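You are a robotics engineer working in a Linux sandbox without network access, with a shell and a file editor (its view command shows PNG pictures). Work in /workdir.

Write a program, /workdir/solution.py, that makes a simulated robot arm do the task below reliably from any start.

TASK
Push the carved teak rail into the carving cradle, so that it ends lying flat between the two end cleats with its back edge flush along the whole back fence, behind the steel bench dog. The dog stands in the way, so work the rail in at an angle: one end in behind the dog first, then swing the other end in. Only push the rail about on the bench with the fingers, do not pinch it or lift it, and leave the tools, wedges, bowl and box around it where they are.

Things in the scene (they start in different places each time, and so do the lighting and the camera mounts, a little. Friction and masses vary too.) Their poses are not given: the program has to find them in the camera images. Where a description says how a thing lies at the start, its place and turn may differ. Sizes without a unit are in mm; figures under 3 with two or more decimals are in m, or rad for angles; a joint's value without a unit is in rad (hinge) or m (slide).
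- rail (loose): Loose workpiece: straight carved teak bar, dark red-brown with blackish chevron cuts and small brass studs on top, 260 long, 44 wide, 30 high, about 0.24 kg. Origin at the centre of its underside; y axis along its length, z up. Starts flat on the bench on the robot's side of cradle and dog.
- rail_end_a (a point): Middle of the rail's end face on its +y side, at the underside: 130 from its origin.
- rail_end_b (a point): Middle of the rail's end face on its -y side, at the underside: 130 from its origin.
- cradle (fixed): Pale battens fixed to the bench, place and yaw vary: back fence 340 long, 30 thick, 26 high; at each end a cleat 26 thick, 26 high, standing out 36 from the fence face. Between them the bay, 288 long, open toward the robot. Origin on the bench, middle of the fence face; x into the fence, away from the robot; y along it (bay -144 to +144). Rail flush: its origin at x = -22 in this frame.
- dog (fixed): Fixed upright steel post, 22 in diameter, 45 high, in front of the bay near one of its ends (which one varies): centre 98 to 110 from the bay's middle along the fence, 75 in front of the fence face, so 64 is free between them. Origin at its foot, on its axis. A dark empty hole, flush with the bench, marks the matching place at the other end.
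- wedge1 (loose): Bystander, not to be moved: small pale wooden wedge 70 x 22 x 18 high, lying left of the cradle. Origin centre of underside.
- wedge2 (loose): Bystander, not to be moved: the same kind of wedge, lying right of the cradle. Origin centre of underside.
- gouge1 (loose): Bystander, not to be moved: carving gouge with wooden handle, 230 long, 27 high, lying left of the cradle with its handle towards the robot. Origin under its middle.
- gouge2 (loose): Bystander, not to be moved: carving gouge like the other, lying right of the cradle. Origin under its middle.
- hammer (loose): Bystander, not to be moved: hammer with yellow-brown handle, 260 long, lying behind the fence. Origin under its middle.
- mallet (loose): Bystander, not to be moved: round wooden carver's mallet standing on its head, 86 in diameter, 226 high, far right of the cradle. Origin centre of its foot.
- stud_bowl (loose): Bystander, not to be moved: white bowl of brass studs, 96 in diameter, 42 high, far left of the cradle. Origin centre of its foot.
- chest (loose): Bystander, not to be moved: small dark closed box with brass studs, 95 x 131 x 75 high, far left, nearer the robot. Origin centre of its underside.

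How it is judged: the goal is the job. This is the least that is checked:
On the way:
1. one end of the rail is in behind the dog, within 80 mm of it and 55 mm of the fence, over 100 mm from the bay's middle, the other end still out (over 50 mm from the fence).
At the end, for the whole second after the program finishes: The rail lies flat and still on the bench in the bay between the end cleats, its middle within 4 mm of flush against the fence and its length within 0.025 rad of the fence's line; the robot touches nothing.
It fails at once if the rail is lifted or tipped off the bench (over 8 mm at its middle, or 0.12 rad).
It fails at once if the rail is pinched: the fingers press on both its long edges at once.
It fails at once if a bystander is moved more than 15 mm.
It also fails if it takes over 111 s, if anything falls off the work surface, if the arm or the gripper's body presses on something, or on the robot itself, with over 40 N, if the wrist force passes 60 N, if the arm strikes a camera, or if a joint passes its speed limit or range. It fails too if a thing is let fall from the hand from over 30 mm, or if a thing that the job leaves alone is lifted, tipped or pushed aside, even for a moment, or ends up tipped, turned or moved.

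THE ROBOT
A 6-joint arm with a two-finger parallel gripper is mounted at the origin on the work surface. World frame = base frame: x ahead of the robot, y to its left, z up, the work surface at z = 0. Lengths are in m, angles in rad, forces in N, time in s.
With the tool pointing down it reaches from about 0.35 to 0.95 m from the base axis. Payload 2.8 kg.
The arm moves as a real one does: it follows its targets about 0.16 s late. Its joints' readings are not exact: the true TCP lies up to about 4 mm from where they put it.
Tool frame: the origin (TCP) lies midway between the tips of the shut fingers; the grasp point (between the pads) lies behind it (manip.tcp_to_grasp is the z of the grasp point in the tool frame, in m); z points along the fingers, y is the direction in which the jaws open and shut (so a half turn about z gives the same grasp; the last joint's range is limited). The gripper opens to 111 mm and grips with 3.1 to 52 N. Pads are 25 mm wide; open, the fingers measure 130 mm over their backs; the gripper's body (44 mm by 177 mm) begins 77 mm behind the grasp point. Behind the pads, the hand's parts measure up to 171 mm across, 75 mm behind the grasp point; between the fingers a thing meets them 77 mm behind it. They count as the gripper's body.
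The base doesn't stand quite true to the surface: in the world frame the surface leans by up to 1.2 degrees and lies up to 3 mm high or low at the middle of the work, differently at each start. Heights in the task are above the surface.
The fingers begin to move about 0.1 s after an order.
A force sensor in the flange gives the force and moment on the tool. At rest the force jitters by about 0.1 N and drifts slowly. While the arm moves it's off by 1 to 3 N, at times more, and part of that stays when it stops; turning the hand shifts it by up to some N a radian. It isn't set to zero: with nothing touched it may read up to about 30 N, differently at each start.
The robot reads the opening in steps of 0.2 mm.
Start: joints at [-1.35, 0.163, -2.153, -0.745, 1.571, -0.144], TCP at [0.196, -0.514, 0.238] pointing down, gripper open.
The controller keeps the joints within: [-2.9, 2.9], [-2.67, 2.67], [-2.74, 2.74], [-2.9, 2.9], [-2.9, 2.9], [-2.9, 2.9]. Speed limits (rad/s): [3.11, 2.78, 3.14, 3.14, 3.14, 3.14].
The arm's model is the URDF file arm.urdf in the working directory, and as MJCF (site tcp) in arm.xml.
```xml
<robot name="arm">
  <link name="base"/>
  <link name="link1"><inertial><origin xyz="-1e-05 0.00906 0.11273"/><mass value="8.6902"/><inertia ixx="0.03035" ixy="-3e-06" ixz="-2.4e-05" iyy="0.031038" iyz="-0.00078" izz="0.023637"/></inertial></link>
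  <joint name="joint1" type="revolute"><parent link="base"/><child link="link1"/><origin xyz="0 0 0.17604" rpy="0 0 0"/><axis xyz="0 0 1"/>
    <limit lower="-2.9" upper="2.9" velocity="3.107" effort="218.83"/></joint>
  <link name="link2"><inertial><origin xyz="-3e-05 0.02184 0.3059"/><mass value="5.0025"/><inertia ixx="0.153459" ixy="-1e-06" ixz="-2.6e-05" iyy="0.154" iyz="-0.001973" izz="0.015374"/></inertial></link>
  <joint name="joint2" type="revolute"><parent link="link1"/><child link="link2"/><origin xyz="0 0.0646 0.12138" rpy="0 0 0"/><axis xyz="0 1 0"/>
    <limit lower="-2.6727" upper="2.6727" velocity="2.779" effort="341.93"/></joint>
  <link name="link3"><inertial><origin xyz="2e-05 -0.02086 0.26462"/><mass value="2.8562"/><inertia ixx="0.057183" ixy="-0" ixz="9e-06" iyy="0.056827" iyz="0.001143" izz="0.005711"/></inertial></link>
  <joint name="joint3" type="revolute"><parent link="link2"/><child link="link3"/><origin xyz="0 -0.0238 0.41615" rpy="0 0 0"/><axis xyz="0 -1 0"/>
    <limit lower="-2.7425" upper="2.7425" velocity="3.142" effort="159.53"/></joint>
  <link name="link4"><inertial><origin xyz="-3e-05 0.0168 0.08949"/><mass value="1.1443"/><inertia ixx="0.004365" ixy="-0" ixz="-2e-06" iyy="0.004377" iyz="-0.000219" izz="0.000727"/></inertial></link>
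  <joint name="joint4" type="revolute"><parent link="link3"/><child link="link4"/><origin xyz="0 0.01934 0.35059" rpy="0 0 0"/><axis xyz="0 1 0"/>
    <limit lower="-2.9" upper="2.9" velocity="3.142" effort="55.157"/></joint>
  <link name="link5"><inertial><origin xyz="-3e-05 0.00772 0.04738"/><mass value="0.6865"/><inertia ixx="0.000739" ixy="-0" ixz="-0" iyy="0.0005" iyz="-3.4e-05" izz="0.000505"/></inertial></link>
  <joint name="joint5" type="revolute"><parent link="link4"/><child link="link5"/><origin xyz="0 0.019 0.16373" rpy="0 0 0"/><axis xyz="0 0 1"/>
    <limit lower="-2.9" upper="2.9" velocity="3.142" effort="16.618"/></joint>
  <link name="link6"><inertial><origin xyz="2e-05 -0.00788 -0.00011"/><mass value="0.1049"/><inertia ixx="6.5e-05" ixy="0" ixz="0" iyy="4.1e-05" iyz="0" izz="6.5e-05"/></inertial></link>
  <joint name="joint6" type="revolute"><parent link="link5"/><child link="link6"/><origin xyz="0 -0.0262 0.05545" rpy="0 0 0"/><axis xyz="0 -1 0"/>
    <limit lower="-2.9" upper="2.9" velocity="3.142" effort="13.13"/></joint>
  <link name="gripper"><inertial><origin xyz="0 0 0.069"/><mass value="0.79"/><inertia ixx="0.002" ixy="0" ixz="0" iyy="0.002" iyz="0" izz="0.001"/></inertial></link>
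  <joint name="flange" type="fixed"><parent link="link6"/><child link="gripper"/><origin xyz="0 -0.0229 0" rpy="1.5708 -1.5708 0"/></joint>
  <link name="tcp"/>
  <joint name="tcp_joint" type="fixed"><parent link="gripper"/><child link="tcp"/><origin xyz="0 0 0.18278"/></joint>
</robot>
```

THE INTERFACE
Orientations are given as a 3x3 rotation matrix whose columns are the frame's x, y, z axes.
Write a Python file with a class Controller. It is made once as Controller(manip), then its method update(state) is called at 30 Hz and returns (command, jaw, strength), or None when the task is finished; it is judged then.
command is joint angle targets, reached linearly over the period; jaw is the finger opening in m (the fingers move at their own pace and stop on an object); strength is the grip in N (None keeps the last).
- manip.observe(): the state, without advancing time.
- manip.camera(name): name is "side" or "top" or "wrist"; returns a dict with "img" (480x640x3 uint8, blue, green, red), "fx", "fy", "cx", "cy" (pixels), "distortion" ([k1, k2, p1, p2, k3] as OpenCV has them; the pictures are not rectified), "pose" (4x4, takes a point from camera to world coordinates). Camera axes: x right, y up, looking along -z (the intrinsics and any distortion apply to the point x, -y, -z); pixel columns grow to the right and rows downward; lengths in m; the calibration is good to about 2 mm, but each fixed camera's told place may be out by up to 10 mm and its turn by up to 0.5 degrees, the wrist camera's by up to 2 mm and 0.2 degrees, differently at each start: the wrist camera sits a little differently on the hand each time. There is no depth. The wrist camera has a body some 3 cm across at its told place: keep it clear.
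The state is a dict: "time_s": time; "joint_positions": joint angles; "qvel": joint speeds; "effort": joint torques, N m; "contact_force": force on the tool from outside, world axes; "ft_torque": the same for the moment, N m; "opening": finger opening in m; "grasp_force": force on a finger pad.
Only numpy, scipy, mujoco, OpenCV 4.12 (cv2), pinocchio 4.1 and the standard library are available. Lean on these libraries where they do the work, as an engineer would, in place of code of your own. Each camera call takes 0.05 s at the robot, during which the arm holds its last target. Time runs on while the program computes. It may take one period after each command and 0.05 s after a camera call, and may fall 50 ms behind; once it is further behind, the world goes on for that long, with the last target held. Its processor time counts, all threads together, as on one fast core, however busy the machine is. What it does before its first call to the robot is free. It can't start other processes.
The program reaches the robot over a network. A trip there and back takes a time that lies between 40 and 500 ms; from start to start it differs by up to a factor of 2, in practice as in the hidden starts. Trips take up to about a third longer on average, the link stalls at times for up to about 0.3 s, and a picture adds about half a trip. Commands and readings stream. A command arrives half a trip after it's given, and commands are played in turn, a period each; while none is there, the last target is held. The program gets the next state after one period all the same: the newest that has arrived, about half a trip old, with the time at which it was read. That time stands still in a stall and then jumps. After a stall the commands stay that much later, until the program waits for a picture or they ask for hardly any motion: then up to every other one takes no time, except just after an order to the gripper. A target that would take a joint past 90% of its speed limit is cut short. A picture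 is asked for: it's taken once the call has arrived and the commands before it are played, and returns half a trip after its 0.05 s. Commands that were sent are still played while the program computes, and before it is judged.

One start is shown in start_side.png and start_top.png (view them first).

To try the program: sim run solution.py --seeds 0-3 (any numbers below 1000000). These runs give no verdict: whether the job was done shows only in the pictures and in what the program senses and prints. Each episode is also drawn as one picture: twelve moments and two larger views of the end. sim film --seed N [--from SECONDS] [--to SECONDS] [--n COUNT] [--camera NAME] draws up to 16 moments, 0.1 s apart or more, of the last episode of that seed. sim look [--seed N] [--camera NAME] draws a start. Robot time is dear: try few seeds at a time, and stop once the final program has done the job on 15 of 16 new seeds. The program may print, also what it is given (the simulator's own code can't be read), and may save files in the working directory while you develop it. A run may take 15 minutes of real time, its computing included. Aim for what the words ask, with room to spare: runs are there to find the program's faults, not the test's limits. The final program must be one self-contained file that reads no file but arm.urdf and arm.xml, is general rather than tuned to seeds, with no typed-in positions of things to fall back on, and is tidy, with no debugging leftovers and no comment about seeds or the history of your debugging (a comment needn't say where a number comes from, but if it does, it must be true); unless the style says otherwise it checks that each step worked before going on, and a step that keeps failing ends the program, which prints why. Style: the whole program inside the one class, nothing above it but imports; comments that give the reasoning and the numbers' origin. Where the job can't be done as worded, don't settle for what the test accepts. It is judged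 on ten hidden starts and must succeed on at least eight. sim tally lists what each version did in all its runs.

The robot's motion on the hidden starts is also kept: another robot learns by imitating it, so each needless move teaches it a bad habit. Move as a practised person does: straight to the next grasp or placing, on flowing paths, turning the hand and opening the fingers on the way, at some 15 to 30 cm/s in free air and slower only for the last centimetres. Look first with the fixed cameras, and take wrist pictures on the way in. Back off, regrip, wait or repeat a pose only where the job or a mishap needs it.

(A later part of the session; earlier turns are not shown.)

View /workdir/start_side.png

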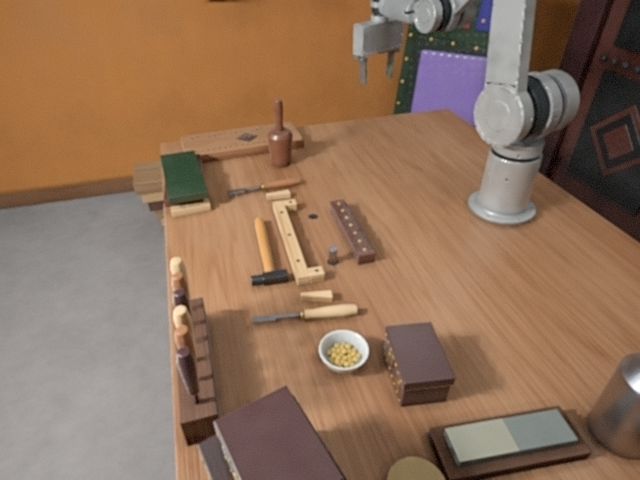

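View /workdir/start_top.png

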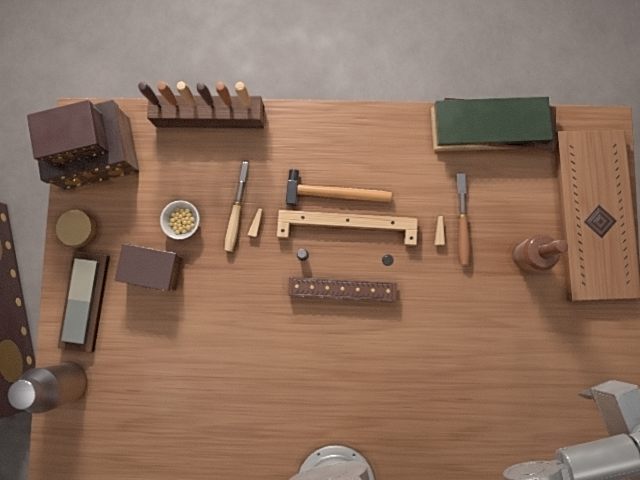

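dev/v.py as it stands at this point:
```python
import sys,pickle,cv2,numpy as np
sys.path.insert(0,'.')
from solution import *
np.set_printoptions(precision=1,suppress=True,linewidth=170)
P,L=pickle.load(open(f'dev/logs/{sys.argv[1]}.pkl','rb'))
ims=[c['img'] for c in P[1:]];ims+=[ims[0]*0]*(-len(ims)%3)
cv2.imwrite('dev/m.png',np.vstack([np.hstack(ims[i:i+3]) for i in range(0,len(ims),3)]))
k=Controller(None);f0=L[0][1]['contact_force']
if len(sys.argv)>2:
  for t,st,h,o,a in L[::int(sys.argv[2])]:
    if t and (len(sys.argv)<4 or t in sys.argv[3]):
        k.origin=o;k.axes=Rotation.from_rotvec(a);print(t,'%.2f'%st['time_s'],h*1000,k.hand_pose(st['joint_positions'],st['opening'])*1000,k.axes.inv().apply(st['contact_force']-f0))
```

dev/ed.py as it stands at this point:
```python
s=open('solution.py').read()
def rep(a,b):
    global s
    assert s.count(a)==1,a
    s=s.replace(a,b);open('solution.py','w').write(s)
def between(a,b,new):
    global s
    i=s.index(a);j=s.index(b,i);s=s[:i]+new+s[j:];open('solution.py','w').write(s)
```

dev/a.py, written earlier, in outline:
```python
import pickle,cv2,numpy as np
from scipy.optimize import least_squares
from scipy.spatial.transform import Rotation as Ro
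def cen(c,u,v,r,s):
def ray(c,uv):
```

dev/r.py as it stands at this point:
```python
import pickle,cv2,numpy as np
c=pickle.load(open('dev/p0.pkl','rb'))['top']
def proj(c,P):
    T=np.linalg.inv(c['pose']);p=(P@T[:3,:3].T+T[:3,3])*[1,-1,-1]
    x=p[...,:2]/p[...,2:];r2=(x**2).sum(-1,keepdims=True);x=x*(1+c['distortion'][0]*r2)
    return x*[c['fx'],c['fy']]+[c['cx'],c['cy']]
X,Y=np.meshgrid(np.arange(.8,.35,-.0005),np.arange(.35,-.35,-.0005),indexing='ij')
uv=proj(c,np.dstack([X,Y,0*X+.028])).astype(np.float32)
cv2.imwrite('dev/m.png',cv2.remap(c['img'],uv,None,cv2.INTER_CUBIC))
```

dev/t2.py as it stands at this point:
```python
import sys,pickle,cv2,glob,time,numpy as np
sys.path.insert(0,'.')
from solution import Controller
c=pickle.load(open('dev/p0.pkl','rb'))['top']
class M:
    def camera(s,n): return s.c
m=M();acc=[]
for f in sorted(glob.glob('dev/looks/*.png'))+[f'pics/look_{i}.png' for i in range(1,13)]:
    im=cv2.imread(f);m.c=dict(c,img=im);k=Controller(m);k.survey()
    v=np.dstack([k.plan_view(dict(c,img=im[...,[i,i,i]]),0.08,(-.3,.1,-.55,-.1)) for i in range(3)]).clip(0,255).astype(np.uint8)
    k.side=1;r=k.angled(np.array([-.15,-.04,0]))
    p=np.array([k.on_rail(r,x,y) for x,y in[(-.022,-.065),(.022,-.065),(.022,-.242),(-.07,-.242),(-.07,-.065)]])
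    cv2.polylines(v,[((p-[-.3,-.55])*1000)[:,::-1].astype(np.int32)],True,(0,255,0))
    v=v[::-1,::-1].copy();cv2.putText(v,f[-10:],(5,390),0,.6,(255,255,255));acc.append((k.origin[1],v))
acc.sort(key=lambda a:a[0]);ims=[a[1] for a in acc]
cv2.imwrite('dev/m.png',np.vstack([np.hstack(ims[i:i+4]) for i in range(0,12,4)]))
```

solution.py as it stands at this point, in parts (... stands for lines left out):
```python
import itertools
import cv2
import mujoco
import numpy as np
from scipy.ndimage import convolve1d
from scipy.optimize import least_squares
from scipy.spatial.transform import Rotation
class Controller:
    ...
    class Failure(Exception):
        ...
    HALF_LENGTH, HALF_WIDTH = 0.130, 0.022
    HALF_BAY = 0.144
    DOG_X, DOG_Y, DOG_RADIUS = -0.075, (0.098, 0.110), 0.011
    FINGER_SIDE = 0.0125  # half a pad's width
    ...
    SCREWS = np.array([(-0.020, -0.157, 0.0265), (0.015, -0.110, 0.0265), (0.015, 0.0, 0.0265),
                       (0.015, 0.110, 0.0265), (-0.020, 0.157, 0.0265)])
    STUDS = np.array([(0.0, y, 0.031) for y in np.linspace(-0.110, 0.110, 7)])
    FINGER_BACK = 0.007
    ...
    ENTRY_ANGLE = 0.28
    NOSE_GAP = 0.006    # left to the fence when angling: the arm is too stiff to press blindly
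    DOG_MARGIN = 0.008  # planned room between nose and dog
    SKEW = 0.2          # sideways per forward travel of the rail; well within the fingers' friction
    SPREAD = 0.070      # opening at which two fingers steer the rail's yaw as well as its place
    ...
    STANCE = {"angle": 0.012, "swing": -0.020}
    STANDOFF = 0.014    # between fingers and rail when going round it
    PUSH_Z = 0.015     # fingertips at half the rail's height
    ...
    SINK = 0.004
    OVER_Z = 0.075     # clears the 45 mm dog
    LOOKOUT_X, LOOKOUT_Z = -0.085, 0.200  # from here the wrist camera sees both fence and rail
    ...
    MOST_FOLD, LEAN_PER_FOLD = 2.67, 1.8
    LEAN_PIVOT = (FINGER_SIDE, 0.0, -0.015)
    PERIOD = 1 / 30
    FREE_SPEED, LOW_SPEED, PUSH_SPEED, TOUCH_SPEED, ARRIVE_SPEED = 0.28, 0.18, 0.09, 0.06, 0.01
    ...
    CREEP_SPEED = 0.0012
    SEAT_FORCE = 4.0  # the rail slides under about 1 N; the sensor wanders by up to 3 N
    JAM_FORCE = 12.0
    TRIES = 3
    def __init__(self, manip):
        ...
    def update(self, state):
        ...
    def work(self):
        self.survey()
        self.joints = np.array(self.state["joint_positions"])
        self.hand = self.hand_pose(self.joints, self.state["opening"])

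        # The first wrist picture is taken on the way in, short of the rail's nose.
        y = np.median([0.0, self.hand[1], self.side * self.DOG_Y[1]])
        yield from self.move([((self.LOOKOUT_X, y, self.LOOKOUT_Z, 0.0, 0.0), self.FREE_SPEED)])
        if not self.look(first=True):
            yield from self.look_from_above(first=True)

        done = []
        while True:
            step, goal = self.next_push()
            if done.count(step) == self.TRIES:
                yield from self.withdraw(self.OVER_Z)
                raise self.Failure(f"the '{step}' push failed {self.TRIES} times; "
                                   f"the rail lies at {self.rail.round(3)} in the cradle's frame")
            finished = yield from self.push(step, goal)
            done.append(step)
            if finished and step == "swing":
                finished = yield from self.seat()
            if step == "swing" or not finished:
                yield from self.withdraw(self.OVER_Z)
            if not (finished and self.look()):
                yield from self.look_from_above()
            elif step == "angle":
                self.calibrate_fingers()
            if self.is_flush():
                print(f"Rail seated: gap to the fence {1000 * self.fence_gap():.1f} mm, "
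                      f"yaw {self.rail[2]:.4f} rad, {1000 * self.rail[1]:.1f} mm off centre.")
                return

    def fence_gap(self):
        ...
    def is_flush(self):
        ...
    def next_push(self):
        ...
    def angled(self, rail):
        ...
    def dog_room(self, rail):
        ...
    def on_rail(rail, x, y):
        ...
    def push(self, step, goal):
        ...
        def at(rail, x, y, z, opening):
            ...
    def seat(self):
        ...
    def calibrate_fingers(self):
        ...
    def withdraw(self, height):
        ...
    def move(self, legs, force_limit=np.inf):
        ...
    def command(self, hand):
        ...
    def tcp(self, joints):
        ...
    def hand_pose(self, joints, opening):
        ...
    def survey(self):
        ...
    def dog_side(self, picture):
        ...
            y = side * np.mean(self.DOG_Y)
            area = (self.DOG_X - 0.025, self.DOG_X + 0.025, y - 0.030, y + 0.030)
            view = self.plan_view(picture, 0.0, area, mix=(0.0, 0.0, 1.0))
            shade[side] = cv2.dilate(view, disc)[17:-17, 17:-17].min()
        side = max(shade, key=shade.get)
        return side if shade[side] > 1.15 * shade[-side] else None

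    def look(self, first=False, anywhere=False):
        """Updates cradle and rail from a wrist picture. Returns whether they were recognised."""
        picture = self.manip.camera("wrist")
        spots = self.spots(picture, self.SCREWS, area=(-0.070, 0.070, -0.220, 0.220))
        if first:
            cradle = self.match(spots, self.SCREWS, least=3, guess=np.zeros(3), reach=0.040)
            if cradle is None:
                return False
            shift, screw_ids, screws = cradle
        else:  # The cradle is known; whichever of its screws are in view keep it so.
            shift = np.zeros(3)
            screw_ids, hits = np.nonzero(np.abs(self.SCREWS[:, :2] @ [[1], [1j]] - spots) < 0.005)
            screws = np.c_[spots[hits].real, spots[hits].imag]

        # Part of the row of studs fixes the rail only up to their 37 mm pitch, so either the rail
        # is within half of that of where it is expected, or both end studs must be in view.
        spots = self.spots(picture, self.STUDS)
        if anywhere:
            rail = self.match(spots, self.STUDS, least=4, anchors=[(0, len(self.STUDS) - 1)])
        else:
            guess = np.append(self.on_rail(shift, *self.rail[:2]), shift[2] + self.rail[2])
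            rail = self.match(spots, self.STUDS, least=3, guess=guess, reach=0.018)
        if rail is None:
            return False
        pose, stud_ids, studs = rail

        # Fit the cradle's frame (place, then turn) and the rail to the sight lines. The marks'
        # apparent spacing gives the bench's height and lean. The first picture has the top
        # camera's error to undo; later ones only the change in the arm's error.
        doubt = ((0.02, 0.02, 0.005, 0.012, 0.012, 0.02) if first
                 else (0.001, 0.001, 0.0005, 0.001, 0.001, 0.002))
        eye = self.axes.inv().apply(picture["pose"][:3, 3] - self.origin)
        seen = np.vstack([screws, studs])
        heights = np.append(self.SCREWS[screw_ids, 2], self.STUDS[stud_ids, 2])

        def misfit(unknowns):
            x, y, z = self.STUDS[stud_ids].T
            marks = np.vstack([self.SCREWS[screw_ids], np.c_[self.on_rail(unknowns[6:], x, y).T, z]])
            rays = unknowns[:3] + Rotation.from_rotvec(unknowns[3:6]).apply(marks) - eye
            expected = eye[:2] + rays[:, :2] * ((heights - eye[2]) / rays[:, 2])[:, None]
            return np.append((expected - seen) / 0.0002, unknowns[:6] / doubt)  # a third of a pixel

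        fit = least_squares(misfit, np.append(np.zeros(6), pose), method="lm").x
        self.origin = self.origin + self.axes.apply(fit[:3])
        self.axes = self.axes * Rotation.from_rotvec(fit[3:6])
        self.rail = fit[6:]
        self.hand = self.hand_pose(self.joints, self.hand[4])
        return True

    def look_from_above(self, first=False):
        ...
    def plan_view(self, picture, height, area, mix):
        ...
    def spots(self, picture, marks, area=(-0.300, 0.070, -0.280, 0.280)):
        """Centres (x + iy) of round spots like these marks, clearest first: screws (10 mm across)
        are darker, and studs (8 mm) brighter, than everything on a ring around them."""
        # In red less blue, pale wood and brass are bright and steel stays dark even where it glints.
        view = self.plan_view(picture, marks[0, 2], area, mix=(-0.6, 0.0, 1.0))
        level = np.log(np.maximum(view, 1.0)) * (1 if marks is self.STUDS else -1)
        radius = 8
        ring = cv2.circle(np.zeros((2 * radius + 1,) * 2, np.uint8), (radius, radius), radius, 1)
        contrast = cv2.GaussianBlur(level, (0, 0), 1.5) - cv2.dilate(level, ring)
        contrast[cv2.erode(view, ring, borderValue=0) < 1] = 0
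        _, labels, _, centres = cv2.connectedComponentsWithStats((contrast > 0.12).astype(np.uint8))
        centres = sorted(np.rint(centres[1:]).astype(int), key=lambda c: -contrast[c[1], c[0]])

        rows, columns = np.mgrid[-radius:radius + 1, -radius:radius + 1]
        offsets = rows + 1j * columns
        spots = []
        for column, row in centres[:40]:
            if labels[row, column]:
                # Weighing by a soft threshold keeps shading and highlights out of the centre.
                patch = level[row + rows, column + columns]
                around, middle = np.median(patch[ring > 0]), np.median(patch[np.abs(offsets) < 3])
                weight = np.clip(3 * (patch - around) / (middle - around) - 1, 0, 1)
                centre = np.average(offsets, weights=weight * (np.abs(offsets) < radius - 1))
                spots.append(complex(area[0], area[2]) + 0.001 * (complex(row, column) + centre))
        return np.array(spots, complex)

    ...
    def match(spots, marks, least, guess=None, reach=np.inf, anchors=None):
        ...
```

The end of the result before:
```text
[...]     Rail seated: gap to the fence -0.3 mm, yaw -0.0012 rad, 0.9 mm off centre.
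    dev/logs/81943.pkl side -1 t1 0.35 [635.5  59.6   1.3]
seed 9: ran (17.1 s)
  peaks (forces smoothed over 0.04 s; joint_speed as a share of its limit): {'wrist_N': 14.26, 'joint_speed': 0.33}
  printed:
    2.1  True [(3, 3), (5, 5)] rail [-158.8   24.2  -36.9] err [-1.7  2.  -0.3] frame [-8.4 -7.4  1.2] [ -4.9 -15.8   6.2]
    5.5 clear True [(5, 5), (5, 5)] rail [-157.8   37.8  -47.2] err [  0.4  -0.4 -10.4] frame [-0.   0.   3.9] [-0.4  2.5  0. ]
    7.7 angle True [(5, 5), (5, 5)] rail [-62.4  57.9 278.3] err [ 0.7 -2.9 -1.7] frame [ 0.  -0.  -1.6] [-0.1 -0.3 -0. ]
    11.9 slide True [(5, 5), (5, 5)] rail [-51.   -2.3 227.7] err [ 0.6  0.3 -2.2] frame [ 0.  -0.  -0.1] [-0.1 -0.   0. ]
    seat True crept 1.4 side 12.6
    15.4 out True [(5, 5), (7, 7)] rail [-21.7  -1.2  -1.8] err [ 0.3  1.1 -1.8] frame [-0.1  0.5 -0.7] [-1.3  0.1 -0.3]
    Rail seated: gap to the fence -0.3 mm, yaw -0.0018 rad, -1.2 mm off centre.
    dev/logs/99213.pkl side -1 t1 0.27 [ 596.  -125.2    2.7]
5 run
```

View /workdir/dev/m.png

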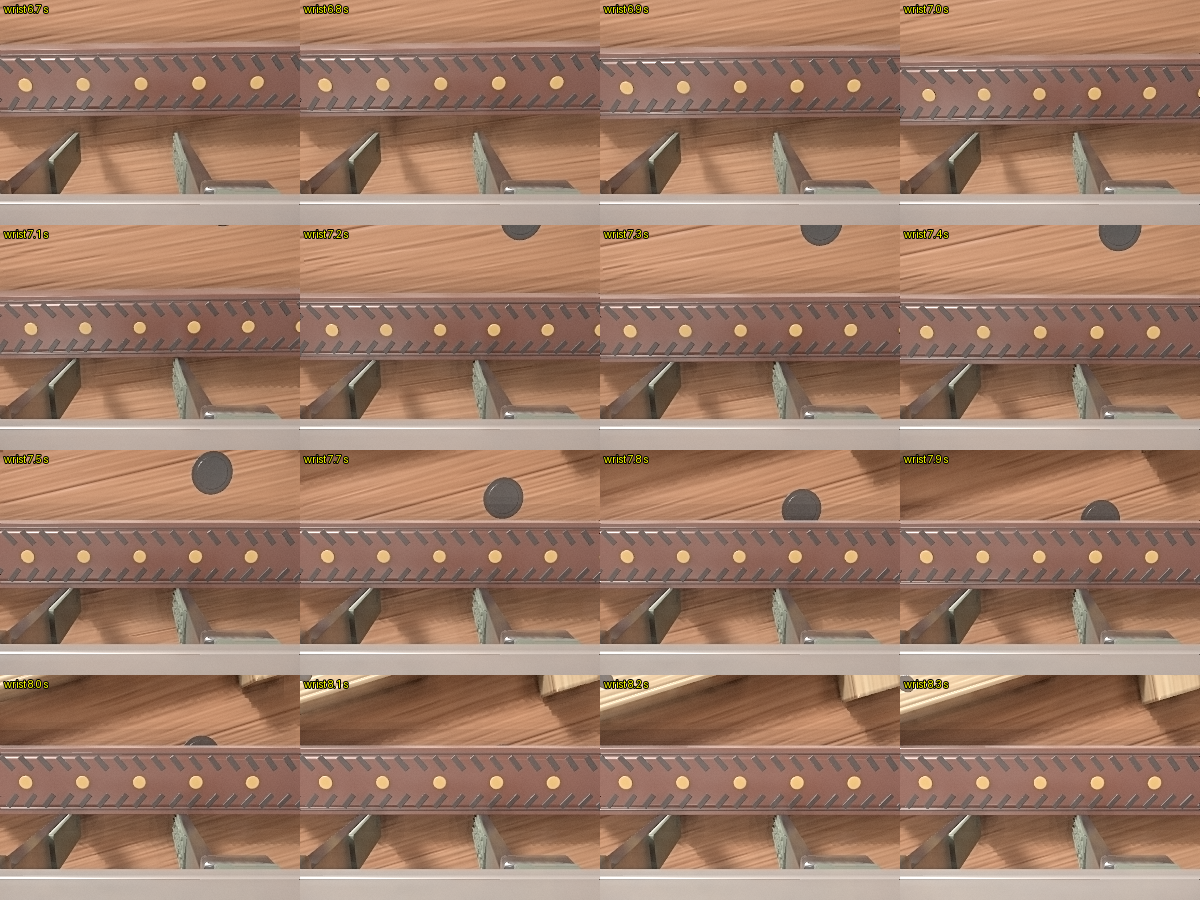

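```bash
cd /workdir; python dev/v.py 99213; python - <<'E'
import pickle,glob
from solution import *
for f in glob.glob('dev/logs/*.pkl'):
  P,L=pickle.load(open(f,'rb'));k=Controller(None)
  k.origin=L[-1][3];k.axes=Rotation.from_rotvec(L[-1][4]);o=[]
  for c in P[1:]:
    eye=k.axes.inv().apply(c['pose'][:3,3]-k.origin);m=k.STUDS
    r=k.match(k.spots(c,m),m,2)
    sc=np.linalg.norm(r[2][-1]-r[2][0])/np.linalg.norm(m[r[1][-1]]-m[r[1][0]]);o.append(round(1000*float(eye[2]-(eye[2]-m[0,2])/sc),1))
    if '99213' in f:print((np.linalg.norm(np.diff(r[2],axis=0),axis=1)*1000).round(2))
  H=np.array([k.hand_pose(l[1]['joint_positions'],0) for l in L]);T=np.array([l[0] for l in L])
  rise=[]
  for t in('angle','swing'):
    h=H[np.roll(T==t,10)];h=h[h[:,0]>h[0,0]+.012];rise.append(round(1000*float((h[:,2]-np.minimum.accumulate(h[:,2])).max()),1))
  print(f,o,'zmin %.1f'%(H[:,2].min()*1000),'rise in contact',rise)
E
```

View /workdir/dev/m.png

```text
dev/logs/34574.pkl [31.4, 31.1, 30.6, 31.0, 31.0] zmin 9.6 rise in contact [1.8, 0.4]
dev/logs/12906.pkl [31.6, 32.5, 31.5, 31.5, 31.3] zmin 9.6 rise in contact [1.1, 0.3]
dev/logs/72333.pkl [31.6, 31.6, 30.9, 31.2, 31.0] zmin 8.9 rise in contact [2.0, 0.2]
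dev/logs/6326.pkl [30.2, 30.9, 31.2, 31.0, 30.9] zmin 8.3 rise in contact [0.9, 0.7]
dev/logs/81943.pkl [29.8, 31.2, 30.8, 30.8, 30.9] zmin 8.8 rise in contact [1.2, 1.1]
dev/logs/44076.pkl [31.5, 31.4, 30.8, 31.0, 30.9] zmin 9.0 rise in contact [1.6, 0.8]
[35.64 36.74 36.65 36.59]
[37.81 37.67 37.46 37.21]
[36.78 36.88 36.76 36.71]
[36.75 36.98 36.78 36.71]
[37.03 36.82 36.78 36.62 36.49 36.38]
dev/logs/99213.pkl [28.6, 34.3, 31.5, 31.6, 31.1] zmin 10.5 rise in contact [0.7, 1.5]
```

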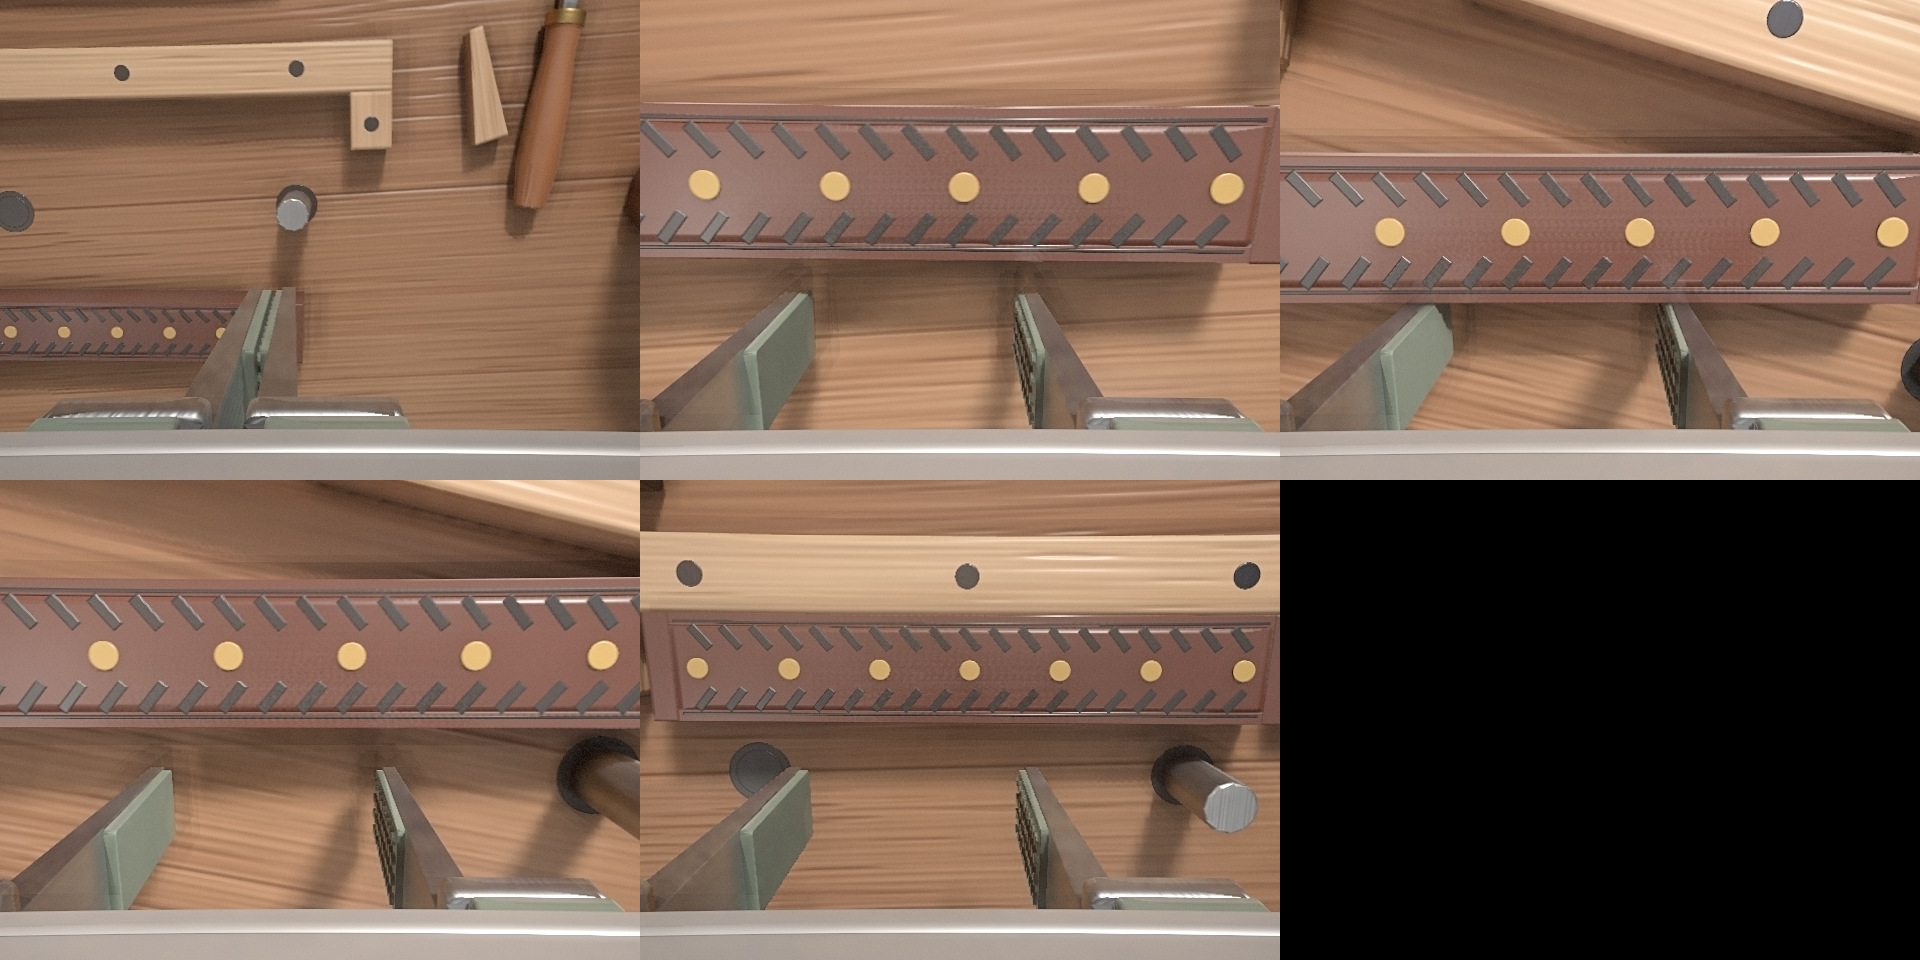

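```bash
cd /workdir; cat > dev/e5.py <<'E'
from ed import *
between("            if labels[row, column]:","        return np.array(spots, complex)",'''            if not labels[row, column]:
                continue
            # Weighing by a soft threshold keeps shading and highlights out of the centre.
            patch = level[row + rows, column + columns]
            around, middle = np.median(patch[ring > 0]), np.median(patch[np.abs(offsets) < 3])
            weight = np.clip(3 * (patch - around) / max(middle - around, 0.1) - 1, 1e-6, 1)
            weight *= np.abs(offsets) < radius - 1
            centre = np.average(offsets, weights=weight)
            # A mark half hidden by a finger is oblong, and its centre would mislead.
            moments = weight * (offsets - centre) ** 2
            if abs(moments.sum()) < 0.25 * np.abs(moments).sum():
                spots.append(complex(area[0], area[2]) + 0.001 * (complex(row, column) + centre))
''')
rep("self.side * self.DOG_Y[1]])","self.side * self.HALF_BAY / 2])")
rep("        self.survey()\n",'''        """The whole job, as a generator of one command per period."""
        self.survey()\n''')
rep("    def look(self, first=False, anywhere=False):\n        \"\"\"Updates cradle and rail from a wrist picture. Returns whether they were recognised.\"\"\"",
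'''    def look(self, first=False, anywhere=False):
        """Updates cradle and rail from a wrist picture. Returns whether they were recognised.

        first: the cradle is so far known from the top camera only.
        anywhere: the rail need not be where it was expected.
        """''')
E
python dev/e5.py; python - <<'E'
import pickle,glob
from solution import *
c=pickle.load(open('dev/p0.pkl','rb'))['top']
class M:
    def camera(s,n): return s.c
m=M();o=[]
for f in sorted(glob.glob('dev/looks/*.png'))+[f'pics/look_{i}.png' for i in range(1,13)]:
    m.c=dict(c,img=cv2.imread(f));k=Controller(m)
    try:k.survey()
    except k.Failure: print(f,'FAIL');continue
    o.append((len(k.match(k.spots(m.c,k.SCREWS),k.SCREWS,3)[1]),len(k.match(k.spots(m.c,k.STUDS),k.STUDS,3)[1])))
print(np.unique(o,axis=0,return_counts=True))
for f in glob.glob('dev/logs/*.pkl'):
  P,L=pickle.load(open(f,'rb'));k=Controller(None)
  k.origin=L[-1][3];k.axes=Rotation.from_rotvec(L[-1][4]);print(f,[(len(k.spots(c,k.SCREWS)),len(k.spots(c,k.STUDS))) for c in P])
E
python dev/dry.py | grep -c seated; cat solution.py
```

```text
(array([[5, 7]]), array([72]))
dev/logs/34574.pkl [(5, 7), (5, 7), (0, 5), (0, 5), (0, 5), (2, 6)]
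dev/logs/12906.pkl [(5, 7), (3, 6), (0, 5), (0, 5), (0, 5), (3, 7)]
dev/logs/72333.pkl [(6, 7), (5, 6), (0, 5), (0, 5), (0, 5), (3, 6)]
dev/logs/6326.pkl [(5, 7), (4, 5), (0, 5), (0, 5), (0, 5), (3, 7)]
dev/logs/81943.pkl [(5, 7), (4, 5), (0, 5), (0, 5), (0, 5), (3, 7)]
dev/logs/44076.pkl [(5, 7), (6, 6), (0, 5), (0, 5), (0, 5), (3, 6)]
dev/logs/99213.pkl [(5, 7), (3, 4), (0, 5), (0, 5), (0, 5), (3, 7)]
28
import itertools

import cv2
import mujoco
import numpy as np
from scipy.ndimage import convolve1d
from scipy.optimize import least_squares
from scipy.spatial.transform import Rotation


class Controller:
    """Works the rail into the cradle with up to four pushes.

    clear: push the rail lengthwise until its nose (the end on the dog's side) can pass the dog
    angle: push its front edge with spread fingers, turning the nose in towards the fence
    slide: push its tail, so that the nose runs along the fence in behind the dog
    swing: push the tail in and seat the rail against the fence by feel

    A wrist picture after each push shows where the rail went, and the next push is chosen from
    that. Plans are made in the cradle's frame (x into the fence, y along it, z up from the
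    bench). A rail pose is (x, y, yaw), a hand pose (x, y, z, yaw, opening); units are m, rad, s, N.
    """

    class Failure(Exception):
        """Ends the job; carries the reason."""

    # Sizes from the task's description. Plans allow for the dog at its innermost place.
    HALF_LENGTH, HALF_WIDTH = 0.130, 0.022
    HALF_BAY = 0.144
    DOG_X, DOG_Y, DOG_RADIUS = -0.075, (0.098, 0.110), 0.011
    FINGER_SIDE = 0.0125  # half a pad's width

    # Measured in wrist pictures: the cradle's dark screws, the rail's brass studs, and half the
    # thickness of the shut, tapering fingers where they meet the rail's top edge.
    SCREWS = np.array([(-0.020, -0.157, 0.0265), (0.015, -0.110, 0.0265), (0.015, 0.0, 0.0265),
                       (0.015, 0.110, 0.0265), (-0.020, 0.157, 0.0265)])
    STUDS = np.array([(0.0, y, 0.031) for y in np.linspace(-0.110, 0.110, 7)])
    FINGER_BACK = 0.007

    # At this angle the rail passes the dog with about 10 mm to spare and the far cleat with 30.
    ENTRY_ANGLE = 0.28
    NOSE_GAP = 0.006    # left to the fence when angling: the arm is too stiff to press blindly
    DOG_MARGIN = 0.008  # planned room between nose and dog
    SKEW = 0.2          # sideways per forward travel of the rail; well within the fingers' friction
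    SPREAD = 0.070      # opening at which two fingers steer the rail's yaw as well as its place

    # On the front edge the fingers stand either side of the rail's middle, shifted (towards the
    # nose is positive) to the end that has further to go.
    STANCE = {"angle": 0.012, "swing": -0.020}
    STANDOFF = 0.014    # between fingers and rail when going round it

    PUSH_Z = 0.015     # fingertips at half the rail's height
    # Pushing the front edge, the fingertips sink from this much above PUSH_Z to this much below:
    # the arm strays up to 5 mm upward on the way, and rising fingers could tip the rail.
    SINK = 0.004
    OVER_Z = 0.075     # clears the 45 mm dog
    LOOKOUT_X, LOOKOUT_Z = -0.085, 0.200  # from here the wrist camera sees both fence and rail

    # The elbow is kept 0.07 inside its limit; by the arm's model, leaning the hand unfolds it at
    # about half the rate. The hand leans about the line (in the tool frame) where the fingers meet
    # the rail's top edge, so that leaning does not move the rail.
    MOST_FOLD, LEAN_PER_FOLD = 2.67, 1.8
    LEAN_PIVOT = (FINGER_SIDE, 0.0, -0.015)

    PERIOD = 1 / 30
    FREE_SPEED, LOW_SPEED, PUSH_SPEED, TOUCH_SPEED, ARRIVE_SPEED = 0.28, 0.18, 0.09, 0.06, 0.01
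    # Pressing on the fence was measured at about 17 N/mm, and a stop takes up to 1 s to act over
    # the network, so this speed adds at most about 20 N after the seat is felt.
    CREEP_SPEED = 0.0012
    SEAT_FORCE = 4.0  # the rail slides under about 1 N; the sensor wanders by up to 3 N
    JAM_FORCE = 12.0
    TRIES = 3

    def __init__(self, manip):
        cv2.setNumThreads(1)
        self.manip = manip
        self.model = mujoco.MjModel.from_xml_path("arm.xml")
        self.data = mujoco.MjData(self.model)
        self.state = None
        self.joints = None  # last commanded joint angles
        self.hand = None    # last commanded hand pose
        self.lean = 0.0     # last commanded lean of the hand
        self.origin, self.axes = np.zeros(3), Rotation.identity()  # cradle frame in the world
        self.rail = None
        self.side = None    # sign of the dog's y
        self.finger_side = self.FINGER_SIDE  # as the wrist camera sees it, mounting error included
        self.job = self.work()

    def update(self, state):
        self.state = state
        try:
            return next(self.job, None)
        except self.Failure as reason:
            print("Giving up:", reason)
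            return None

    # ---- The job ----

    def work(self):
        """The whole job, as a generator of one command per period."""
        self.survey()
        self.joints = np.array(self.state["joint_positions"])
        self.hand = self.hand_pose(self.joints, self.state["opening"])

        # The first wrist picture is taken on the way in, short of the rail's nose.
        y = np.median([0.0, self.hand[1], self.side * self.HALF_BAY / 2])
        yield from self.move([((self.LOOKOUT_X, y, self.LOOKOUT_Z, 0.0, 0.0), self.FREE_SPEED)])
        if not self.look(first=True):
            yield from self.look_from_above(first=True)

        done = []
        while True:
            step, goal = self.next_push()
            if done.count(step) == self.TRIES:
                yield from self.withdraw(self.OVER_Z)
                raise self.Failure(f"the '{step}' push failed {self.TRIES} times; "
                                   f"the rail lies at {self.rail.round(3)} in the cradle's frame")
            finished = yield from self.push(step, goal)
            done.append(step)
            if finished and step == "swing":
                finished = yield from self.seat()
            if step == "swing" or not finished:
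                yield from self.withdraw(self.OVER_Z)
            if not (finished and self.look()):
                yield from self.look_from_above()
            elif step == "angle":
                self.calibrate_fingers()
            if self.is_flush():
                print(f"Rail seated: gap to the fence {1000 * self.fence_gap():.1f} mm, "
                      f"yaw {self.rail[2]:.4f} rad, {1000 * self.rail[1]:.1f} mm off centre.")
                return

    def fence_gap(self):
        return -self.HALF_WIDTH - self.rail[0]

    def is_flush(self):
        """Flush as far as the wrist camera can tell."""
        return abs(self.fence_gap()) < 0.0015 and abs(self.rail[2]) < 0.01

    def next_push(self):
        """The push that the rail needs now, and the pose that it should end in."""
        nose = self.on_rail(self.rail, 0.0, self.side * self.HALF_LENGTH)
        tail = self.on_rail(self.rail, 0.0, -self.side * self.HALF_LENGTH)
        forward = np.append(nose - tail, 0.0) / (2 * self.HALF_LENGTH)

        if nose[0] < -0.040:  # not yet lined up with the 64 mm gap between dog and fence
            if self.dog_room(self.rail) > self.DOG_MARGIN / 2:
                return "angle", self.angled(self.rail)
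            for shift in np.arange(0.010, 0.160, 0.002):
                goal = self.rail - shift * forward
                if self.dog_room(goal) > self.DOG_MARGIN:
                    return "clear", goal
            raise self.Failure("no lengthwise push takes the rail clear of the dog")

        # With the tail's middle 20 mm inside the bay, the angled rail has about 12 mm to each cleat.
        short = 0.020 - (self.HALF_BAY + self.side * tail[1])
        if short > 0.008 and tail[0] < -0.050:
            tail += short / abs(forward[1]) * forward[:2]
            # Once the nose meets the fence it runs along it, which flattens the angle.
            angle = np.arcsin(min(forward[0], (-tail[0] - self.HALF_WIDTH) / (2 * self.HALF_LENGTH)))
            yaw = -self.side * angle
            middle = self.on_rail((*tail, yaw), 0.0, self.side * self.HALF_LENGTH)
            return "slide", np.append(middle, yaw)
        return "swing", np.array([-self.HALF_WIDTH, np.clip(self.rail[1], -0.004, 0.004), 0.0])

    def angled(self, rail):
        """Where the angling push takes the rail: ahead, and skewed only as the dog requires."""
        sin, cos = np.sin(self.ENTRY_ANGLE), np.cos(self.ENTRY_ANGLE)
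        x = -self.NOSE_GAP - self.HALF_LENGTH * sin - self.HALF_WIDTH * cos
        yaw = -self.side * self.ENTRY_ANGLE
        ahead = rail[1] + (x - rail[0]) * np.tan((rail[2] + yaw) / 2)
        beside_dog = self.side * (self.DOG_Y[0] - self.DOG_RADIUS - 2 * self.DOG_MARGIN
                                  - np.hypot(self.HALF_LENGTH, self.HALF_WIDTH))
        leeway = self.SKEW * abs(x - rail[0])
        return np.array([x, np.clip(beside_dog, ahead - leeway, ahead + leeway), yaw])

    def dog_room(self, rail):
        """Least distance between rail and dog during an angling push from this pose."""
        x, y, yaw = np.linspace(rail, self.angled(rail), 30).T
        dog = (self.DOG_X - x + 1j * (self.side * self.DOG_Y[0] - y)) * np.exp(-1j * yaw)
        outside = np.abs([dog.real, dog.imag]).T - (self.HALF_WIDTH, self.HALF_LENGTH)
        return np.linalg.norm(np.maximum(outside, 0.0), axis=1).min() - self.DOG_RADIUS

    @staticmethod
    def on_rail(rail, x, y):
        """A point of the rail's frame in the cradle's."""
        sin, cos = np.sin(rail[2]), np.cos(rail[2])
        return np.array([rail[0] + cos * x - sin * y, rail[1] + sin * x + cos * y])

    def push(self, step, goal):
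        """Goes to the rail and pushes it in one stroke. Returns False if something jammed.

        The jaws stay parallel to the rail, so the hand hardly turns: the fingers' backs push the
        rail's ends and their sides its front edge.
        """
        def at(rail, x, y, z, opening):
            """A hand pose from a point in the rail's frame, with y towards the nose."""
            return (*self.on_rail(rail, x, self.side * y), z, rail[2], opening)

        rail, z = self.rail, self.PUSH_Z
        front = -self.HALF_WIDTH - self.finger_side
        off_front = front - self.STANDOFF
        if step in self.STANCE:
            y, high, low = self.STANCE[step], z + self.SINK, z - self.SINK
            # The swing stops short of the fence by what the camera may be out; seat() does the rest.
            stop = goal - (0.0012 if step == "swing" else 0.0, 0, 0)
            ready, approach = at(rail, off_front, y, high, self.SPREAD), []
            legs = [(at(rail, front, y, high, self.SPREAD), self.TOUCH_SPEED),
                    (at(stop, front - 0.002, y, low, self.SPREAD), self.PUSH_SPEED),
                    (at(stop, front, y, low, self.SPREAD), self.ARRIVE_SPEED)]
        else:
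            # An end is reached from the front edge round the corner, and left the same way, so that
            # the stroke ends ready for the next push with the row of studs in view.
            sign, following = (1, "angle") if step == "clear" else (-1, "swing")
            end = sign * (self.HALF_LENGTH + self.FINGER_BACK)
            off_end = end + sign * self.STANDOFF
            ready = at(rail, 0.0, off_end, z, 0.0)
            approach = [(at(rail, off_front, 0.0, z, self.hand[4]), self.PUSH_SPEED),
                        (at(rail, off_front, off_end, z, 0.0), self.LOW_SPEED),
                        (ready, self.LOW_SPEED)]
            legs = [(at(rail, 0.0, end, z, 0.0), self.TOUCH_SPEED),
                    (at(goal, 0.0, end + sign * 0.002, z, 0.0), self.PUSH_SPEED),
                    (at(goal, 0.0, end, z, 0.0), self.ARRIVE_SPEED),
                    (at(goal, -0.006, end + sign * 0.010, z, 0.0), self.TOUCH_SPEED),
                    (at(goal, off_front, off_end, z, 0.0), self.LOW_SPEED),
                    (at(goal, off_front, self.STANCE[following], z + self.SINK, self.SPREAD),
                     self.LOW_SPEED)]
        if self.hand[2] > self.OVER_Z / 2:
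            approach = [((*ready[:2], self.OVER_Z, *ready[3:]), self.FREE_SPEED),
                        (ready, self.LOW_SPEED)]

        self.rail = goal
        finished = yield from self.move(approach + legs, self.JAM_FORCE)
        if not finished:
            print(f"The '{step}' push met resistance; backing off to look.")
        return finished

    def seat(self):
        """Creeps on until the fence pushes back through the rail. Returns whether it did."""
        rest = np.array(self.state["contact_force"])
        inward = self.axes.apply((1.0, 0.0, 0.0))
        stride = self.CREEP_SPEED * self.PERIOD
        for _ in range(round(0.005 / stride)):
            yield self.command(self.hand + (stride, 0, 0, 0, 0))
            if (rest - self.state["contact_force"]) @ inward > self.SEAT_FORCE:
                return True
        return False

    def calibrate_fingers(self):
        """The fingers rest on the rail's front edge, so the picture just taken tells where the
        camera believes their sides to be. That takes its mounting error out of the last push."""
        hand = self.hand_pose(self.manip.observe()["joint_positions"], self.hand[4])
        across = np.array([np.cos(self.rail[2]), np.sin(self.rail[2])])
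        seen = (self.rail[:2] - hand[:2]) @ across - self.HALF_WIDTH
        if abs(seen - self.FINGER_SIDE) < 0.004:
            self.finger_side = seen

    def withdraw(self, height):
        """Eases off the rail before rising, so that the fingers do not drag it up."""
        x, y, z, yaw, opening = self.hand
        if z < self.OVER_Z / 2:
            spread = opening > self.SPREAD / 2
            away = (-0.010, 0.0) if spread else (0.0, 0.010 * np.sign(y - self.rail[1]))
            x, y = self.on_rail((x, y, yaw), *away)
        yield from self.move([((x, y, z, yaw, opening), self.TOUCH_SPEED),
                              ((x, y, max(z, height), yaw, opening), self.LOW_SPEED)])

    # ---- Motion ----

    def move(self, legs, force_limit=np.inf):
        """Flows through legs of (hand pose, speed). Returns False if the force limit stopped it."""
        poses = np.array([self.hand] + [pose for pose, _ in legs])
        steps = np.diff(poses, axis=0)
        durations = np.max([np.linalg.norm(steps[:, :3], axis=1) / [speed for _, speed in legs],
                            np.abs(steps[:, 3]) / 1.0,    # rad/s, a third of the wrist's limit
                            np.abs(steps[:, 4]) / 0.12],  # m/s, the fingers' measured pace
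                           axis=0)
        times = np.append(0.0, np.cumsum(durations))
        # A 0.4 s Hann window rounds the corners (by up to 7 mm) and eases the start and the stop.
        window = np.hanning(13)
        ticks = np.arange(-4, times[-1] / self.PERIOD + 6) * self.PERIOD
        path = np.column_stack([np.interp(ticks, times, column) for column in poses.T])
        path = convolve1d(path, window / window.sum(), axis=0, mode="nearest")

        rest = np.array(self.state["contact_force"])
        for pose in path:
            yield self.command(pose)
            if np.linalg.norm(self.state["contact_force"] - rest) > force_limit:
                # The commands have run ahead of the arm: call them back to where it was stopped.
                stopped = self.hand_pose(self.state["joint_positions"], self.state["opening"])
                for back in np.linspace(self.hand, stopped, 4)[1:]:
                    yield self.command(back)
                return False
        return True

    def command(self, hand):
        """The command for a hand pose, by Newton's method from the last one.

        The fingers stand square to the bench, except so near the base that the elbow would fold
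        to its limit: there the wrist leans outward just enough.
        """
        upright = self.axes * Rotation.from_euler("xz", (np.pi, hand[3]))
        pivot = self.origin + self.axes.apply(hand[:3]) + upright.apply(self.LEAN_PIVOT)
        joints, jacobian = self.joints.copy(), np.zeros((6, 6))
        for _ in range(20):
            self.lean = max(0.0, self.lean + self.LEAN_PER_FOLD * (abs(joints[2]) - self.MOST_FOLD))
            attitude = upright * Rotation.from_euler("y", -self.lean)
            place, turn = self.tcp(joints)
            error = np.append(pivot - attitude.apply(self.LEAN_PIVOT) - place,
                              (attitude * turn.inv()).as_rotvec())
            if np.linalg.norm(error) < 1e-5:
                break
            mujoco.mj_jacSite(self.model, self.data, jacobian[:3], jacobian[3:],
                              self.model.site("tcp").id)
            joints += np.linalg.solve(jacobian, error)
        if np.linalg.norm(error) > 1e-3 or np.any(np.abs(joints) > self.model.jnt_range[:, 1] - 0.02):
            raise self.Failure(f"the arm cannot reach {pivot.round(3)}")
        self.joints, self.hand = joints, np.array(hand)
        return joints, float(hand[4]), None

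    def tcp(self, joints):
        self.data.qpos[:] = joints
        mujoco.mj_kinematics(self.model, self.data)
        mujoco.mj_comPos(self.model, self.data)
        site = self.data.site("tcp")
        return site.xpos.copy(), Rotation.from_matrix(site.xmat.reshape(3, 3))

    def hand_pose(self, joints, opening):
        """The hand pose that these joint angles stand for, with any lean taken out."""
        place, turn = self.tcp(joints)
        jaws = (self.axes.inv() * turn).apply((0.0, 1.0, 0.0))
        yaw = np.arctan2(jaws[0], -jaws[1])
        pivot = self.axes.inv().apply(place + turn.apply(self.LEAN_PIVOT) - self.origin)
        upright = Rotation.from_euler("xz", (np.pi, yaw))
        return np.array([*(pivot - upright.apply(self.LEAN_PIVOT)), yaw, opening])

    # ---- Seeing ----

    def survey(self):
        """Finds cradle, rail and dog in the top camera, to within that camera's 2 cm."""
        in_reach = (0.30, 0.95, -0.45, 0.45)
        for _ in range(self.TRIES):
            self.origin, self.axes = np.zeros(3), Rotation.identity()
            picture = self.manip.camera("top")
            cradle = self.match(self.spots(picture, self.SCREWS, in_reach), self.SCREWS, least=4)
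            if cradle is None:
                continue
            x, y, yaw = cradle[0]
            self.origin, self.axes = np.array([x, y, 0.0]), Rotation.from_euler("z", yaw)
            rail = self.match(self.spots(picture, self.STUDS), self.STUDS, least=6)
            self.side = self.dog_side(picture)
            if rail is not None and self.side is not None:
                self.rail = rail[0]
                return
        raise self.Failure("the top camera does not show the cradle, the rail and the dog")

    def dog_side(self, picture):
        """Dog and hole are both grey on the brown bench, but only the hole is dark all over."""
        disc = cv2.getStructuringElement(cv2.MORPH_ELLIPSE, (17, 17))
        shade = {}
        for side in (-1, 1):
            y = side * np.mean(self.DOG_Y)
            area = (self.DOG_X - 0.025, self.DOG_X + 0.025, y - 0.030, y + 0.030)
            view = self.plan_view(picture, 0.0, area, mix=(0.0, 0.0, 1.0))
            shade[side] = cv2.dilate(view, disc)[17:-17, 17:-17].min()
        side = max(shade, key=shade.get)
        return side if shade[side] > 1.15 * shade[-side] else None

    def look(self, first=False, anywhere=False):
        """Updates cradle and rail from a wrist picture. Returns whether they were recognised.

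        first: the cradle is so far known from the top camera only.
        anywhere: the rail need not be where it was expected.
        """
        picture = self.manip.camera("wrist")
        spots = self.spots(picture, self.SCREWS, area=(-0.070, 0.070, -0.220, 0.220))
        if first:
            cradle = self.match(spots, self.SCREWS, least=3, guess=np.zeros(3), reach=0.040)
            if cradle is None:
                return False
            shift, screw_ids, screws = cradle
        else:  # The cradle is known; whichever of its screws are in view keep it so.
            shift = np.zeros(3)
            screw_ids, hits = np.nonzero(np.abs(self.SCREWS[:, :2] @ [[1], [1j]] - spots) < 0.005)
            screws = np.c_[spots[hits].real, spots[hits].imag]

        # Part of the row of studs fixes the rail only up to their 37 mm pitch, so either the rail
        # is within half of that of where it is expected, or both end studs must be in view.
        spots = self.spots(picture, self.STUDS)
        if anywhere:
            rail = self.match(spots, self.STUDS, least=4, anchors=[(0, len(self.STUDS) - 1)])
        else:
            guess = np.append(self.on_rail(shift, *self.rail[:2]), shift[2] + self.rail[2])
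            rail = self.match(spots, self.STUDS, least=3, guess=guess, reach=0.018)
        if rail is None:
            return False
        pose, stud_ids, studs = rail

        # Fit the cradle's frame (place, then turn) and the rail to the sight lines. The marks'
        # apparent spacing gives the bench's height and lean. The first picture has the top
        # camera's error to undo; later ones only the change in the arm's error.
        doubt = ((0.02, 0.02, 0.005, 0.012, 0.012, 0.02) if first
                 else (0.001, 0.001, 0.0005, 0.001, 0.001, 0.002))
        eye = self.axes.inv().apply(picture["pose"][:3, 3] - self.origin)
        seen = np.vstack([screws, studs])
        heights = np.append(self.SCREWS[screw_ids, 2], self.STUDS[stud_ids, 2])

        def misfit(unknowns):
            x, y, z = self.STUDS[stud_ids].T
            marks = np.vstack([self.SCREWS[screw_ids], np.c_[self.on_rail(unknowns[6:], x, y).T, z]])
            rays = unknowns[:3] + Rotation.from_rotvec(unknowns[3:6]).apply(marks) - eye
            expected = eye[:2] + rays[:, :2] * ((heights - eye[2]) / rays[:, 2])[:, None]
            return np.append((expected - seen) / 0.0002, unknowns[:6] / doubt)  # a third of a pixel

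        fit = least_squares(misfit, np.append(np.zeros(6), pose), method="lm").x
        self.origin = self.origin + self.axes.apply(fit[:3])
        self.axes = self.axes * Rotation.from_rotvec(fit[3:6])
        self.rail = fit[6:]
        self.hand = self.hand_pose(self.joints, self.hand[4])
        return True

    def look_from_above(self, first=False):
        """After a mishap: rises until the whole of the rail and the cradle are in view."""
        if self.hand[2] < self.OVER_Z / 2:
            yield from self.withdraw(self.OVER_Z)
        for y in (0.0, -0.05 * self.side, 0.05 * self.side):
            lookout = (self.LOOKOUT_X, y, self.LOOKOUT_Z + 0.05, 0.0, 0.0)
            yield from self.move([(lookout, self.FREE_SPEED)])
            if self.look(first, anywhere=True):
                return
        raise self.Failure("the wrist camera does not find the rail and the cradle")

    def plan_view(self, picture, height, area, mix):
        """A mix of the picture's blue, green and red laid on a level plane at 1 mm a pixel: rows
        along x and columns along y over area = (x0, x1, y0, y1), and 0 where unseen."""
        x0, x1, y0, y1 = area
        pose = picture["pose"]
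        grid = self.axes.apply([(0.0, 0.001, 0.0), (0.001, 0.0, 0.0), (x0, y0, height)])
        grid[2] += self.origin - pose[:3, 3]
        to_camera = np.diag([1.0, -1.0, -1.0]) @ pose[:3, :3].T @ grid.T
        intrinsics = np.array([(picture["fx"], 0, picture["cx"]),
                               (0, picture["fy"], picture["cy"]), (0, 0, 1)])
        maps = cv2.initUndistortRectifyMap(
            intrinsics, np.array(picture["distortion"]), np.linalg.inv(to_camera), np.eye(3),
            (round(1000 * (y1 - y0)), round(1000 * (x1 - x0))), cv2.CV_32FC1)
        mixed = np.maximum(picture["img"] @ np.float32(mix), 5)
        return cv2.remap(cv2.GaussianBlur(mixed, (0, 0), 0.6), *maps, cv2.INTER_LINEAR)

    def spots(self, picture, marks, area=(-0.300, 0.070, -0.280, 0.280)):
        """Centres (x + iy) of round spots like these marks, clearest first: screws (10 mm across)
        are darker, and studs (8 mm) brighter, than everything on a ring around them."""
        # In red less blue, pale wood and brass are bright and steel stays dark even where it glints.
        view = self.plan_view(picture, marks[0, 2], area, mix=(-0.6, 0.0, 1.0))
        level = np.log(np.maximum(view, 1.0)) * (1 if marks is self.STUDS else -1)
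        radius = 8
        ring = cv2.circle(np.zeros((2 * radius + 1,) * 2, np.uint8), (radius, radius), radius, 1)
        contrast = cv2.GaussianBlur(level, (0, 0), 1.5) - cv2.dilate(level, ring)
        contrast[cv2.erode(view, ring, borderValue=0) < 1] = 0
        _, labels, _, centres = cv2.connectedComponentsWithStats((contrast > 0.12).astype(np.uint8))
        centres = sorted(np.rint(centres[1:]).astype(int), key=lambda c: -contrast[c[1], c[0]])

        rows, columns = np.mgrid[-radius:radius + 1, -radius:radius + 1]
        offsets = rows + 1j * columns
        spots = []
        for column, row in centres[:40]:
            if not labels[row, column]:
                continue
            # Weighing by a soft threshold keeps shading and highlights out of the centre.
            patch = level[row + rows, column + columns]
            around, middle = np.median(patch[ring > 0]), np.median(patch[np.abs(offsets) < 3])
            weight = np.clip(3 * (patch - around) / max(middle - around, 0.1) - 1, 1e-6, 1)
            weight *= np.abs(offsets) < radius - 1
            centre = np.average(offsets, weights=weight)
            # A mark half hidden by a finger is oblong, and its centre would mislead.
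            moments = weight * (offsets - centre) ** 2
            if abs(moments.sum()) < 0.25 * np.abs(moments).sum():
                spots.append(complex(area[0], area[2]) + 0.001 * (complex(row, column) + centre))
        return np.array(spots, complex)

    @staticmethod
    def match(spots, marks, least, guess=None, reach=np.inf, anchors=None):
        """Lays each pair of marks on each pair of spots and keeps the lay that explains the most.

        Returns the pose (x, y, yaw), the indices of the marks seen and their spots, or None.
        """
        pattern = marks[:, 0] + 1j * marks[:, 1]
        spans = spots[None, :] - spots[:, None]
        best, best_score = None, 0.0
        for i, j in anchors or itertools.combinations(range(len(pattern)), 2):
            turns = spans / (pattern[j] - pattern[i])
            # The scale may be a few per cent out while the bench's height is not known.
            for a, b in np.argwhere((np.abs(np.abs(turns) - 1) < 0.05) & (turns.real > 0)):
                centre, yaw = spots[a] - turns[a, b] * pattern[i], np.angle(turns[a, b])
                if guess is not None and (abs(centre - complex(*guess[:2])) > reach
                                          or abs(yaw - guess[2]) > 0.15):
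                    continue
                distances = np.abs((centre + turns[a, b] * pattern)[:, None] - spots)
                errors = distances.min(axis=1)
                ids = np.flatnonzero(errors < 0.003)
                score = len(ids) - errors[ids].sum()
                if len(ids) >= least and score > best_score:
                    hits = spots[distances.argmin(axis=1)[ids]]
                    best = np.array([centre.real, centre.imag, yaw]), ids, np.c_[hits.real, hits.imag]
                    best_score = score
        return best
```

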